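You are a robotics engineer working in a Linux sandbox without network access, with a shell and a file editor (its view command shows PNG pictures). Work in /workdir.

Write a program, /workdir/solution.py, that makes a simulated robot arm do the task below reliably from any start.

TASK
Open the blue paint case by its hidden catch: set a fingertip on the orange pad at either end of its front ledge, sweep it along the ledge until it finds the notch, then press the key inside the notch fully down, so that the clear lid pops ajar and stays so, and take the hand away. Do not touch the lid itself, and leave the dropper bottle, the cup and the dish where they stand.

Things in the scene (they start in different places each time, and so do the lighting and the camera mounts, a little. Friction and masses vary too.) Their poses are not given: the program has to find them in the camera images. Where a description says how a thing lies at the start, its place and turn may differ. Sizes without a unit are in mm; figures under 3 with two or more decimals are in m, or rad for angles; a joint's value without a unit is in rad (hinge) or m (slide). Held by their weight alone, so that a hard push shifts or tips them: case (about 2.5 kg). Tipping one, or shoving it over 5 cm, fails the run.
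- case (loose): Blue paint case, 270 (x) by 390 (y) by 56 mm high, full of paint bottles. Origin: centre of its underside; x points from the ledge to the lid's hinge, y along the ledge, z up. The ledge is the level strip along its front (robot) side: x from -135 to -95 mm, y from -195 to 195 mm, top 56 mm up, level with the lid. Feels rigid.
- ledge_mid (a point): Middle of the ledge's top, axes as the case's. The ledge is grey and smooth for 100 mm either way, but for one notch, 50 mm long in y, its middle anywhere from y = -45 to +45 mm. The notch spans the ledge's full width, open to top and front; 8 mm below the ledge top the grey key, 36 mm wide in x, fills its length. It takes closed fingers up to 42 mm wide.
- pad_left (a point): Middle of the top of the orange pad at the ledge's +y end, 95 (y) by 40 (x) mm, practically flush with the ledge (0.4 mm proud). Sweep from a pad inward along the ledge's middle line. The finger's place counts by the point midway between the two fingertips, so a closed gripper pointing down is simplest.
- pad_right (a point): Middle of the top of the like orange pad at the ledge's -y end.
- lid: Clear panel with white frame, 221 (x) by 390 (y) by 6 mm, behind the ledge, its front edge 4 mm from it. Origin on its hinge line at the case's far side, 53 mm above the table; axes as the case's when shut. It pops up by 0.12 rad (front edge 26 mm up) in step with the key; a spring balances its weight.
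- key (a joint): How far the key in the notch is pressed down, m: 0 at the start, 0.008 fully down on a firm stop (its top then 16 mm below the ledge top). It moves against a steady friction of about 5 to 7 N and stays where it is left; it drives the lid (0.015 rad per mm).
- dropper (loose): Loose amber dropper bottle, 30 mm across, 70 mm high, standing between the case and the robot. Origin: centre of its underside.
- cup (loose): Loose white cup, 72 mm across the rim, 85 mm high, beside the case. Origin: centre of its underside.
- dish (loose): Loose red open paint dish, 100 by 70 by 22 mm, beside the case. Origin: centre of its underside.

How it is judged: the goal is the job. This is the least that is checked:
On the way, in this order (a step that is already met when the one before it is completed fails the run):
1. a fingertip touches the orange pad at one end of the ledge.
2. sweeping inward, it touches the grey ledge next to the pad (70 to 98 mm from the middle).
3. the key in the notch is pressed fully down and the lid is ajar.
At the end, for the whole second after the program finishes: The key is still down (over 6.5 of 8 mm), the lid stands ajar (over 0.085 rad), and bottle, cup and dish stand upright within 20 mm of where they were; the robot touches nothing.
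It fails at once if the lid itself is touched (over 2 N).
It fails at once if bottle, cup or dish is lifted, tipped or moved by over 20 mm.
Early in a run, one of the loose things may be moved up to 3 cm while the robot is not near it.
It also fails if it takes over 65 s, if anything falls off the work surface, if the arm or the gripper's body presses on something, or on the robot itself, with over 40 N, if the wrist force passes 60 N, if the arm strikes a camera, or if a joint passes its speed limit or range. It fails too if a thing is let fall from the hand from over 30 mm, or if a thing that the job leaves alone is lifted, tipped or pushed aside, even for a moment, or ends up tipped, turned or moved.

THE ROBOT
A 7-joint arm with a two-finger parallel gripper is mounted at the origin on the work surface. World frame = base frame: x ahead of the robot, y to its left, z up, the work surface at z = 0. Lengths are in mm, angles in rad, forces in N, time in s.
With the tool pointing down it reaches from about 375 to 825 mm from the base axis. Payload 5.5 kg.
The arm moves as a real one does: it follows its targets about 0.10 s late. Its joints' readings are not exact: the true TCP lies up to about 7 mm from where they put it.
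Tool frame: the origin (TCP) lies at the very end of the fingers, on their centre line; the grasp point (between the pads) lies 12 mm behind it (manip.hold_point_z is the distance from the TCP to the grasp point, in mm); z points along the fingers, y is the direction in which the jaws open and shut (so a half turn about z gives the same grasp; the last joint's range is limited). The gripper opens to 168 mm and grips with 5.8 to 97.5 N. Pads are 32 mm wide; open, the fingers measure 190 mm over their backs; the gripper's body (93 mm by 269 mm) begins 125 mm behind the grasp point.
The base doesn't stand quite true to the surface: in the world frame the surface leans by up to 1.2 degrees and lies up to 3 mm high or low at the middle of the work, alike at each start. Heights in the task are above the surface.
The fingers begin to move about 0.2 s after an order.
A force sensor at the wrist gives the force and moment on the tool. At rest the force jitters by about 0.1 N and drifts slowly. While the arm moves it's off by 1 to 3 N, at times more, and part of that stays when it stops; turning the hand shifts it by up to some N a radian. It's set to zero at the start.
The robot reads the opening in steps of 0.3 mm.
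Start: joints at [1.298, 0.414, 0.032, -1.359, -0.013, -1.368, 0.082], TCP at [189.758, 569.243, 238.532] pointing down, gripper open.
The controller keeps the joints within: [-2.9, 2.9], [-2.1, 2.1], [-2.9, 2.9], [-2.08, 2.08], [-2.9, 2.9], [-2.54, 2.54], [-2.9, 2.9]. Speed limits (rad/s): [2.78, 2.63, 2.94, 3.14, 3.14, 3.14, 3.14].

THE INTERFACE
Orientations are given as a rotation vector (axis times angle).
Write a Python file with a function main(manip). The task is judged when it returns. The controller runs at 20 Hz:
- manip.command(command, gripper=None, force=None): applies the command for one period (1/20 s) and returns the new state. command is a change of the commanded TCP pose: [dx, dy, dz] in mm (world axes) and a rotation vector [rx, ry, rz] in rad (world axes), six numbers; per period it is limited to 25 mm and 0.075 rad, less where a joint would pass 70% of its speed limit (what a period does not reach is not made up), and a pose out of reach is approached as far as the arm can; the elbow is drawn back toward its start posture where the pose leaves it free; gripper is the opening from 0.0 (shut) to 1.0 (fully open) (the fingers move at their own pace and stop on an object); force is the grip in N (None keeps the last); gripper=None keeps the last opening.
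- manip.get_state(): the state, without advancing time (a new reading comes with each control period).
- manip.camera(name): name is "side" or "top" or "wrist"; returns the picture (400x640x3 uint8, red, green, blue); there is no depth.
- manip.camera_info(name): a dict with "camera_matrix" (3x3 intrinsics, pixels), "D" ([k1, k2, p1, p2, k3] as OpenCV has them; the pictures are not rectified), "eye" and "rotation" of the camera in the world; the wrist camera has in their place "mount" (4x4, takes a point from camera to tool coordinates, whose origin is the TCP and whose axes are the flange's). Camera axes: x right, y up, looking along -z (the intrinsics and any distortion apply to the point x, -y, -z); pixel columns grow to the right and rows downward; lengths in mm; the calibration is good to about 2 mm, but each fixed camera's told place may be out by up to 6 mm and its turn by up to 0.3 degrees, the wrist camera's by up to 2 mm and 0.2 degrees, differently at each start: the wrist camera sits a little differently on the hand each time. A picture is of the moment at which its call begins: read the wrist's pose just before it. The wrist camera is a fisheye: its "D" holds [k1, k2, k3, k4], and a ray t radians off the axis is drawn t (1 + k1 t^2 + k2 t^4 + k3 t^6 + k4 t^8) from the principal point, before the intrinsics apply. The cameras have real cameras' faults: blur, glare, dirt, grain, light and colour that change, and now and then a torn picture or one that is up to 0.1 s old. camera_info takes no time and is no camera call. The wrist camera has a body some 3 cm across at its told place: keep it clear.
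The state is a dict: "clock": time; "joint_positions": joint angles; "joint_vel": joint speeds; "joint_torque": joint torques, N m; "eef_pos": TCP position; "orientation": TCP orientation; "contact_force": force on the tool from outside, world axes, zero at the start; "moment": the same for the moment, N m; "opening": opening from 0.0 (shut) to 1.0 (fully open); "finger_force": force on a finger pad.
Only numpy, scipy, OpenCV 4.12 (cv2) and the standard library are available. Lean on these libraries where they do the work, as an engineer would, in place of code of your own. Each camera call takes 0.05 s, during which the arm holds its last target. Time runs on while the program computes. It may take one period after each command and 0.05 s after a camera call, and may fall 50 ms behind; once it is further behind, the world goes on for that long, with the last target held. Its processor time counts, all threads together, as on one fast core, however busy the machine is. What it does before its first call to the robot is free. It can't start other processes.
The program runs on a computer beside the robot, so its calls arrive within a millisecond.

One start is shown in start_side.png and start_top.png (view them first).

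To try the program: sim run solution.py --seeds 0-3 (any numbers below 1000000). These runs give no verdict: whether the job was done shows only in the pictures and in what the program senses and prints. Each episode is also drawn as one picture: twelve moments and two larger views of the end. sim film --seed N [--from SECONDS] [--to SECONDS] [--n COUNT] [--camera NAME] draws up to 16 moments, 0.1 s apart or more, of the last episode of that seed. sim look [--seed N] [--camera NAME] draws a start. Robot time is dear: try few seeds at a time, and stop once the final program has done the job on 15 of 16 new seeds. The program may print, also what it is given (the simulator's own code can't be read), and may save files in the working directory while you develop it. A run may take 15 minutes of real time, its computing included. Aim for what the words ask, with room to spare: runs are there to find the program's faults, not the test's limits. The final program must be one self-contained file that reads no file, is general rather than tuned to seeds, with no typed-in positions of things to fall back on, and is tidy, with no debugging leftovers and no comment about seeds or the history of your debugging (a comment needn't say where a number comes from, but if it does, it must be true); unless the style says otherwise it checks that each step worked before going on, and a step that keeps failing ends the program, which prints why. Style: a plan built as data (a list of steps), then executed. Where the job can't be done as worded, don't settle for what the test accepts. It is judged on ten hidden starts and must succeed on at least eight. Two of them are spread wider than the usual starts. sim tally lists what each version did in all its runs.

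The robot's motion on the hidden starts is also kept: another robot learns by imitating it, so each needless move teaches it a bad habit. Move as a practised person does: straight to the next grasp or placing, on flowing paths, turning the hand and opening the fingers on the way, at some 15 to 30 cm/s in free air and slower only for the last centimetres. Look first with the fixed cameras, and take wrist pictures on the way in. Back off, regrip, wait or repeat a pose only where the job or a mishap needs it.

View /workdir/start_side.png

View /workdir/start_top.png

```bash
cd /workdir; ls -la; sim --help; sim run --help; sim look --help; sim film --help; nproc; python3 -c "import matplotlib; print('mpl')"
```

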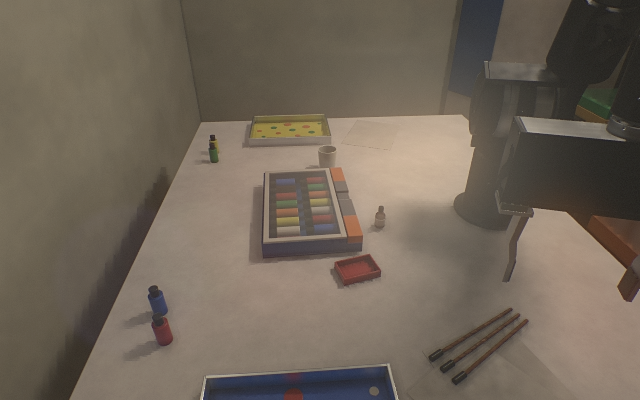

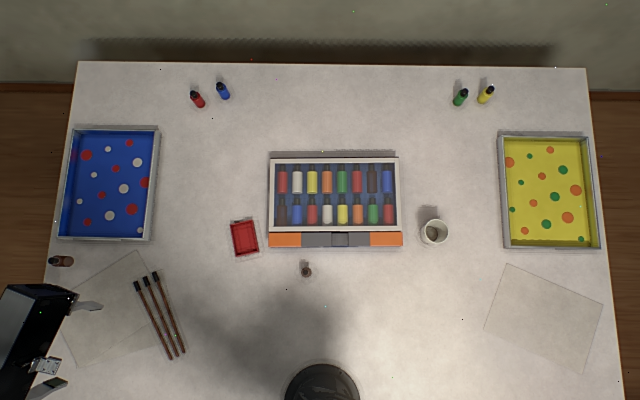

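```text
total 576
drwxr-xr-x  3 agent agent   4096 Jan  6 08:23 .
drwxr-xr-x 23 root  root    4096 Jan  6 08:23 ..
drwxr-xr-x  2 agent agent   4096 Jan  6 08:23 pics
-rw-r--r--  1 agent agent 294401 Jan  1  1970 start_side.png
-rw-r--r--  1 agent agent 282021 Jan  1  1970 start_top.png
usage: sim [-h] {run,look,film,tally} ...

positional arguments:
  {run,look,film,tally}

options:
  -h, --help            show this help message and exit
usage: sim run [-h] [--seeds SEEDS] [--film] program

positional arguments:
  program

options:
  -h, --help     show this help message and exit
  --seeds SEEDS
  --film
usage: sim look [-h] [--seed SEED] [--camera CAMERA]

options:
  -h, --help       show this help message and exit
  --seed SEED
  --camera CAMERA
usage: sim film [-h] [--seed SEED] [--from START] [--to STOP] [--n N]
                [--camera CAMERA]

options:
  -h, --help       show this help message and exit
  --seed SEED
  --from START
  --to STOP
  --n N
  --camera CAMERA
4
Traceback (most recent call last):
  File "<string>", line 1, in <module>
    import matplotlib; print('mpl')
    ^^^^^^^^^^^^^^^^^
ModuleNotFoundError: No module named 'matplotlib'
```

```bash
cd /workdir; mkdir -p d; cat > probe.py <<'E'
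import numpy as np, cv2, pickle, time
def main(manip):
    s=manip.get_state(); print(s)
    out={'s':s}
    for n in ('top','side','wrist'):
        out[n]=manip.camera(n); out[n+'_i']=manip.camera_info(n); print(n,out[n+'_i'])
    print([a for a in dir(manip) if not a.startswith('_')], manip.hold_point_z)
    pickle.dump(out,open('d/p%d.pkl'%int(time.time()*10),'wb'))
E
sim run probe.py --seeds 0-1; ls d pics; for s in 2 3 4 5 6 7; do sim look --seed $s --camera top; done
```

```text
seed 0: ran (1.45 s)
  peaks (forces smoothed over 0.04 s; joint_speed as a share of its limit): {'wrist_N': 0.03, 'joint_speed': 0.0}
  printed:
    {'clock': 0.0, 'joint_positions': array([ 1.29849394,  0.41455668,  0.03215176, -1.35975196, -0.01312641,
           -1.36841167,  0.08150705]), 'joint_vel': array([-0.00084859, -0.00049867, -0.00061842, -0.0003165 ,  0.00046444,
            0.00151305,  0.00028047]), 'joint_torque': array([ 2.30133566e-01, -6.92073838e+01, -3.25117182e+00,  2.91077514e+01,
           -2.11728937e+00,  2.88027220e-02,  6.65774219e-03]), 'eef_pos': array([189.62749583, 568.97537439, 238.00787984]), 'orientation': array([ 2.54814528e+00,  1.83664105e+00, -1.19331851e-03]), 'contact_force': array([0., 0., 0.]), 'moment': array([-0.00358144, -0.00231661, -0.00538705]), 'finger_force': 0.0, 'opening': 1.00069179389313}
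    top {'camera_matrix': array([[387.2,   0. , 323.5],
           [  0. , 387.2, 198.7],
           [  0. ,   0. ,   1. ]]), 'D': array([0., 0., 0., 0., 0.]), 'eye': array([ 355.02749594,   14.9869055 , 1185.36141186]), 'rotation': array([ 0.12517707, -0.15665778, -1.5717153 ])}
    side {'camera_matrix': array([[385.92777778,   0.        , 319.67222222],
           [  0.        , 385.76111111, 204.13333333],
           [  0.        ,   0.        ,   1.        ]]), 'D': array([-7.390e-03, -5.318e-02, -5.800e-04,  2.000e-05,  3.621e-02]), 'eye': array([607.43370814, 971.96103587, 651.34128684]), 'rotation': array([0.04914695, 1.52966288, 2.71190351])}
    wrist {'camera_matrix': array([[213. ,   0. , 319.5],
           [  0. , 213.1, 199.5],
           [  0. ,   0. ,   1. ]]), 'D': array([-0.0129, -0.0052,  0.    ,  0.    ]), 'mount': array([[-9.10165220e-04,  9.80636561e-01,  1.95834386e-01,
             7.05042382e+01],
           [ 9.99999401e-01,  7.73474848e-04,  7.74465417e-04,
            -2.17486724e+01],
           [ 6.07996130e-04,  1.95834974e-01, -9.80636678e-01,
            -2.38215286e+02],
           [ 0.00000000e+00,  0.00000000e+00,  0.00000000e+00,
             1.00000000e+00]])}
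    ['Unreachable', 'camera', 'camera_info', 'command', 'get_state', 'hold_point_z'] 11.5
seed 1: ran (1.45 s)
  peaks (forces smoothed over 0.04 s; joint_speed as a share of its limit): {'wrist_N': 0.03, 'joint_speed': 0.0}
  printed:
    {'clock': 0.0, 'joint_positions': array([ 1.29849837,  0.41456073,  0.03214559, -1.35975637, -0.01312516,
           -1.36839997,  0.0814983 ]), 'joint_vel': array([-0.00072182, -0.00017673,  0.00103547,  0.00043344,  0.00057325,
            0.00085504,  0.00052883]), 'joint_torque': array([ 2.31114184e-01, -6.92000870e+01, -3.24766402e+00,  2.91164373e+01,
           -2.11078954e+00,  3.16051780e-02,  6.54349500e-03]), 'eef_pos': array([189.62829125, 568.97707434, 238.00391078]), 'orientation': array([ 2.54813953e+00,  1.83665110e+00, -1.18839831e-03]), 'contact_force': array([0., 0., 0.]), 'moment': array([ 0.005316  , -0.01216276,  0.00359847]), 'finger_force': 0.0, 'opening': 1.00069179389313}
    top {'camera_matrix': array([[387.2,   0. , 323.5],
           [  0. , 387.2, 198.7],
           [  0. ,   0. ,   1. ]]), 'D': array([0., 0., 0., 0., 0.]), 'eye': array([ 337.46014963,   25.93007632, 1206.17902957]), 'rotation': array([ 0.13607476, -0.15969944, -1.58427921])}
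    side {'camera_matrix': array([[385.92777778,   0.        , 319.67222222],
           [  0.        , 385.76111111, 204.13333333],
           [  0.        ,   0.        ,   1.        ]]), 'D': array([-7.390e-03, -5.318e-02, -5.800e-04,  2.000e-05,  3.621e-02]), 'eye': array([606.9585535 , 986.54287892, 665.50243578]), 'rotation': array([0.01874173, 1.49969499, 2.68188121])}
    wrist {'camera_matrix': array([[213. ,   0. , 319.5],
           [  0. , 213.1, 199.5],
           [  0. ,   0. ,   1. ]]), 'D': array([-0.0129, -0.0052,  0.    ,  0.    ]), 'mount': array([[-9.10165220e-04,  9.80636561e-01,  1.95834386e-01,
             7.05042368e+01],
           [ 9.99999401e-01,  7.73474848e-04,  7.74465417e-04,
            -2.17483442e+01],
           [ 6.07996130e-04,  1.95834974e-01, -9.80636678e-01,
            -2.38214659e+02],
           [ 0.00000000e+00,  0.00000000e+00,  0.00000000e+00,
             1.00000000e+00]])}
    ['Unreachable', 'camera', 'camera_info', 'command', 'get_state', 'hold_point_z'] 11.5
2 run
d:
p17992239153.pkl

pics:
picture: /workdir/pics/look_1.png
picture: /workdir/pics/look_2.png
picture: /workdir/pics/look_3.png
picture: /workdir/pics/look_4.png
picture: /workdir/pics/look_5.png
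picture: /workdir/pics/look_6.png
```

```bash
cd /workdir; ls -R d pics; python3 -c "
import cv2,numpy as np,pickle,glob
im=[cv2.imread('pics/look_%d.png'%i) for i in range(1,7)];print(im[0].shape)
cv2.imwrite('m.png',np.vstack([np.hstack(im[i:i+2]) for i in (0,2,4)]))
d=pickle.load(open(glob.glob('d/*.pkl')[0],'rb'))
cv2.imwrite('w.png',np.vstack([np.hstack([d['wrist'],d['side']]),cv2.resize(d['top'][100:300,170:490],None,fx=4,fy=4,interpolation=cv2.INTER_CUBIC)])[...,::-1])
"
```

View /workdir/m.png

View /workdir/w.png

```text
d:
p17992239153.pkl

pics:
look_1.png
look_2.png
look_3.png
look_4.png
look_5.png
look_6.png
(400, 640, 3)
```

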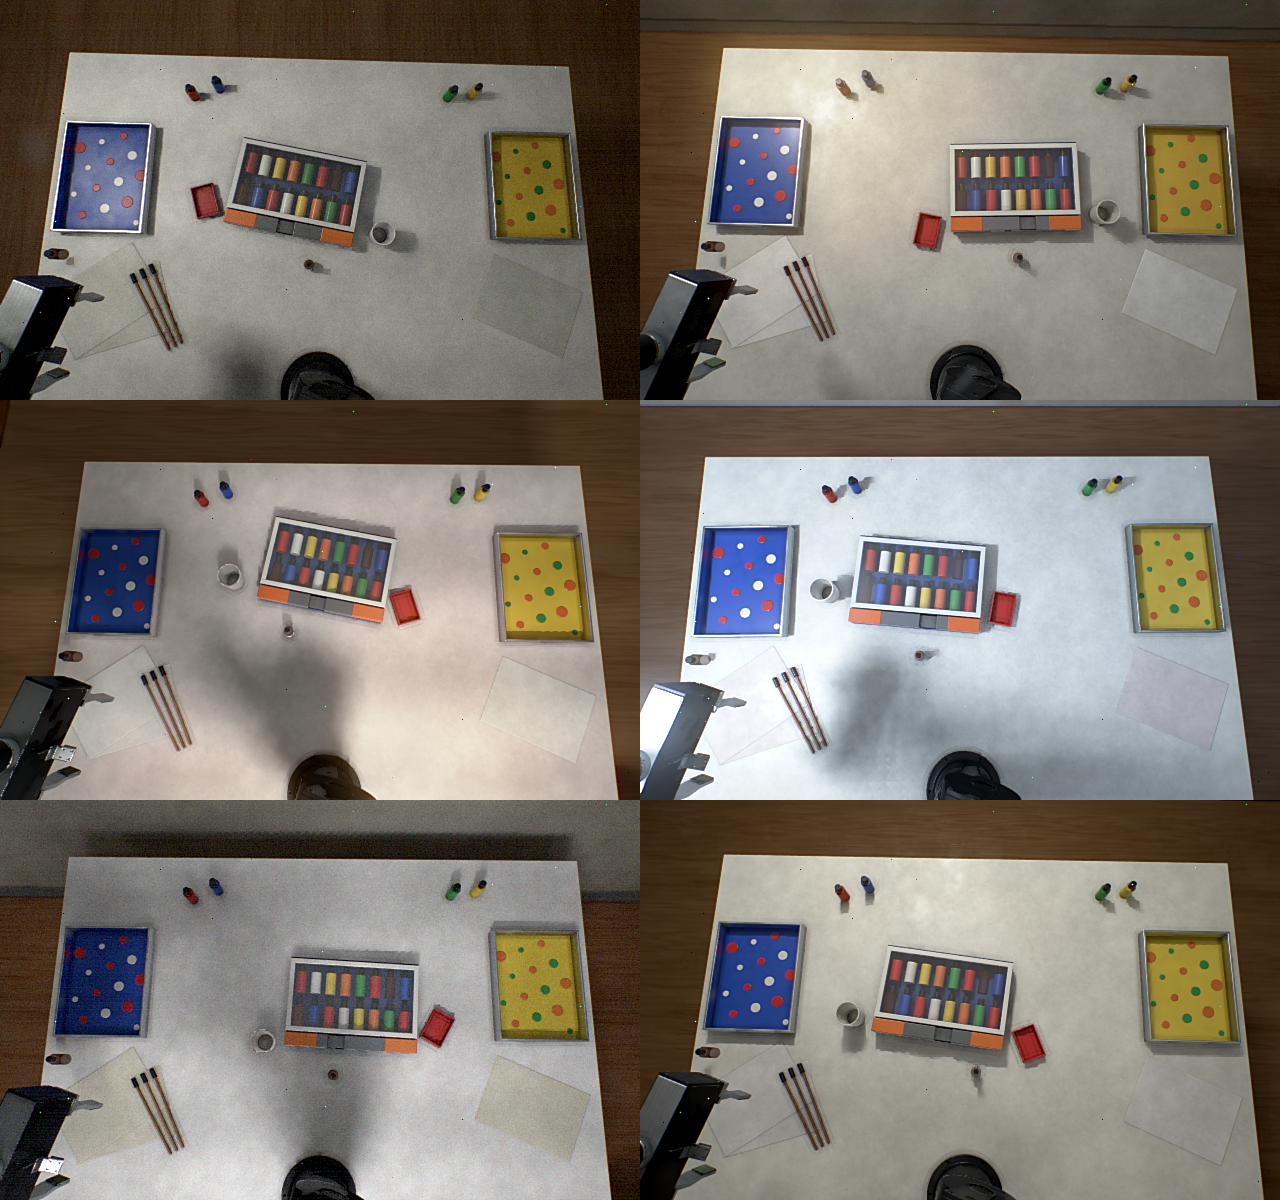

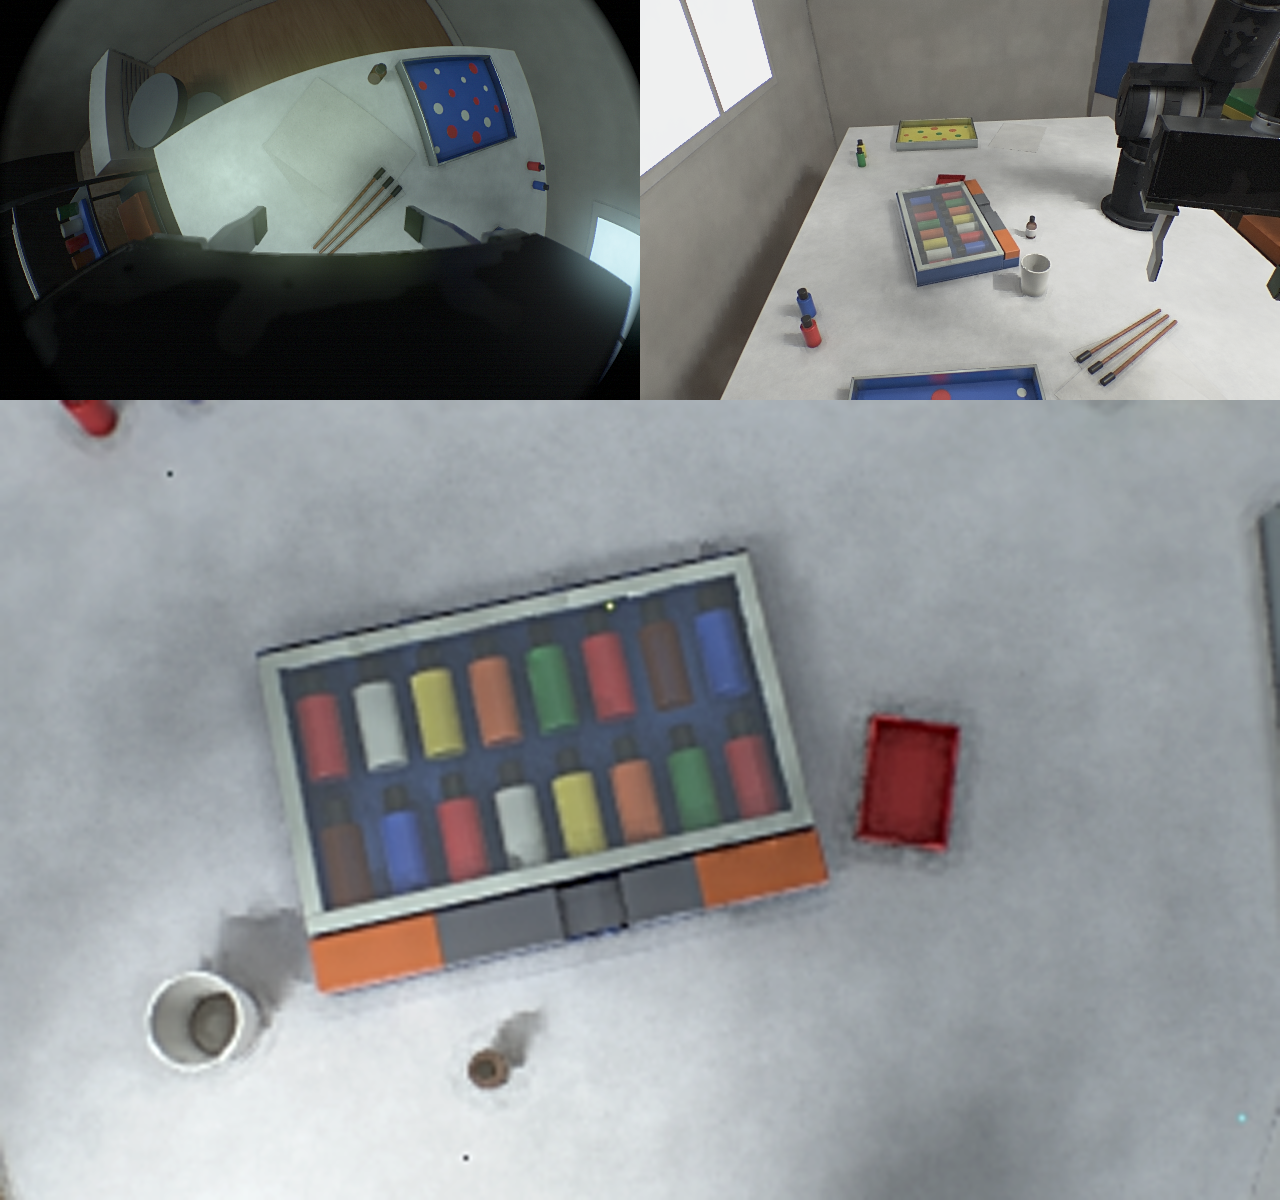

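```bash
cd /workdir; cat > vis.py <<'E'
import cv2
import numpy as np
from scipy.optimize import least_squares
from scipy.spatial.transform import Rotation

LEDGE_HEIGHT = 56.0
PAD_MID, PAD_LENGTH, LEDGE_WIDTH = 147.5, 95.0, 40.0


class Ledge:
    """Pose of the middle of the ledge's top: x, y, z and yaw."""

    def __init__(self, pose):
        self.pose = np.array(pose, float)
        self.yaw = self.pose[3]
        c, s = np.cos(self.yaw), np.sin(self.yaw)
        self.axes = np.array([[c, -s, 0], [s, c, 0], [0, 0, 1]])

    def to_world(self, points):
        return np.asarray(points) @ self.axes.T + self.pose[:3]

    def to_local(self, points):
        return (np.asarray(points) - self.pose[:3]) @ self.axes


class View:
    """One picture, with the pose of the camera that took it."""

    def __init__(self, image, info, state):
        self.image, self.K, self.D = image, info["camera_matrix"], info["D"]
        self.fisheye = "mount" in info
        if self.fisheye:
            tool = Rotation.from_rotvec(state["orientation"]).as_matrix()
            axes = tool @ info["mount"][:3, :3]
            self.eye = state["eef_pos"] + tool @ info["mount"][:3, 3]
        else:
            axes = Rotation.from_rotvec(info["rotation"]).as_matrix()
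            self.eye = info["eye"]
        self.axes = axes * [1, -1, -1]

    def project(self, points):
        rays = ((points - self.eye) @ self.axes).reshape(-1, 1, 3)
        zero = np.zeros(3)
        if self.fisheye:
            pixels = cv2.fisheye.projectPoints(rays, zero, zero, self.K, self.D)[0]
        else:
            pixels = cv2.projectPoints(rays, zero, zero, self.K, self.D)[0]
        return pixels.reshape(points.shape[:-1] + (2,))

    def sample(self, points):
        pixels = self.project(points).astype(np.float32)
        return cv2.remap(self.image, pixels, None, cv2.INTER_LINEAR)
E
cat > exp1.py <<'E'
#VIS
import pickle
def main(manip):
    s=manip.get_state()
    v=View(manip.camera('top'),manip.camera_info('top'),s)
    xs=np.arange(800,250,-4.);ys=np.arange(450,-450,-4.)
    g=np.stack(np.broadcast_arrays(xs[:,None],ys[None],56.),-1)
    im=v.sample(g); h=cv2.cvtColor(im,cv2.COLOR_RGB2HSV)
    m=cv2.inRange(h,(5,140,50),(20,255,255))
    n,l,st,c=cv2.connectedComponentsWithStats(m)
    ids=np.argsort(-st[1:,4])[:2]+1
    P=np.array([[800-4*c[i,1],450-4*c[i,0],56] for i in ids]); P=P[np.argsort(-P[:,1])]
    d=P[0]-P[1]; print(P,np.linalg.norm(d)); assert abs(np.linalg.norm(d)-295)<10
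    yaw=np.arctan2(-d[0],d[1]); L=Ledge([*P.mean(0),yaw])
    log={'L':L.pose,'pics':[],'st':[]}
    cmd=s['eef_pos'].copy(); Rc=Rotation.from_rotvec(s['orientation'])
    Rg=Rotation.from_euler('z',yaw)*Rotation.from_rotvec([np.pi,0,0])
    def go(p,R=None):
        nonlocal cmd,Rc,s
        R=R or Rc
        s=manip.command([*(p-cmd),*(R*Rc.inv()).as_rotvec()],gripper=0.0,force=30); cmd=p.copy();Rc=R
        log['st'].append((cmd.copy(),s))
    def pic(n):
        st=manip.get_state(); log['pics'].append((n,manip.camera(n),manip.camera_info(n),st))
    p0=cmd.copy();R0=Rc;goal=L.to_world([-5,140,70]);rv=(Rg*R0.inv()).as_rotvec()
    for i in range(1,56):
        u=i/55;u=u*u*(3-2*u); go(p0+u*(goal-p0),Rotation.from_rotvec(rv*u)*R0)
        if i in(25,35,45,50): pic('wrist')
    for i in range(10): go(cmd)
    for n in('wrist','side','top'): pic(n)
    for i in range(10): go(cmd+[0,0,-5])
    for i in range(10): go(cmd)
    pic('wrist')
    f0=s['contact_force'][2]
    for i in range(120):
        go(cmd+[0,0,-.3])
        if s['contact_force'][2]-f0>8: break
    for i in range(15): go(cmd)
    for n in('wrist','side','top'): pic(n)
    for i in range(12): go(cmd+[0,0,.2])
    for i in range(10): go(cmd+[0,0,5])
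    pickle.dump(log,open('d/e1.pkl','wb'))
E
cat vis.py exp1.py > dev.py; sim run dev.py --seeds 1; python3 -c "
import pickle,numpy as np,cv2
np.set_printoptions(precision=2,suppress=True,linewidth=200)
l=pickle.load(open('d/e1.pkl','rb'))
for i,(c,s) in enumerate(l['st']):
  if i%3==0 or i>100: print(i,round(s['clock'],2),c,s['eef_pos']-c,s['contact_force'],round(s['opening'],3))
print(s['joint_positions'])
im=[p[1] for p in l['pics']]
cv2.imwrite('m.png',np.vstack([np.hstack([im[a],im[b]]) for a,b in((0,1),(2,4),(7,8),(5,9))])[...,::-1])
"
```

View /workdir/m.png

```text
seed 1: stopped at 9.26 s: the force at the wrist passed 60 N (9.26 s)
  peaks (forces smoothed over 0.04 s; joint_speed as a share of its limit): {'wrist_N': 60.25, 'joint_speed': 0.13}
  printed:
    [[ 443.03846154  185.88461538   56.        ]
     [ 500.72897196 -100.93457944   56.        ]] 292.5635751634358
seed 1 drawn, picture: /workdir/pics/film_3_1.png
1 run
Traceback (most recent call last):
  File "<string>", line 4, in <module>
    l=pickle.load(open('d/e1.pkl','rb'))
                  ~~~~^^^^^^^^^^^^^^^^^
FileNotFoundError: [Errno 2] No such file or directory: 'd/e1.pkl'
```

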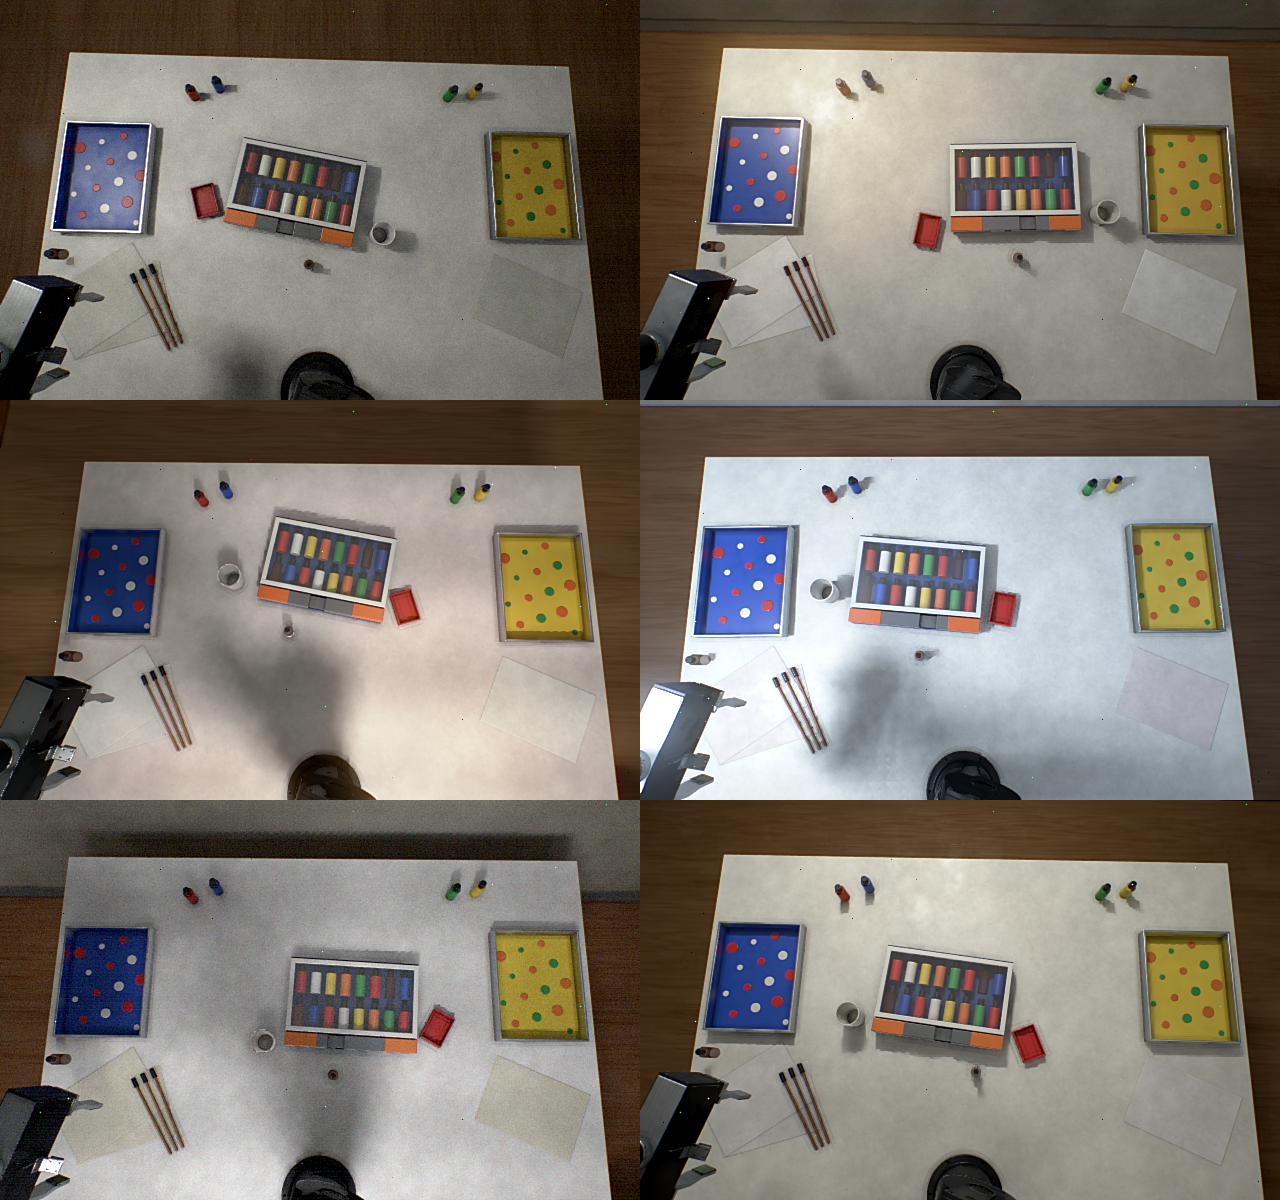

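View /workdir/pics/film_3_1.png

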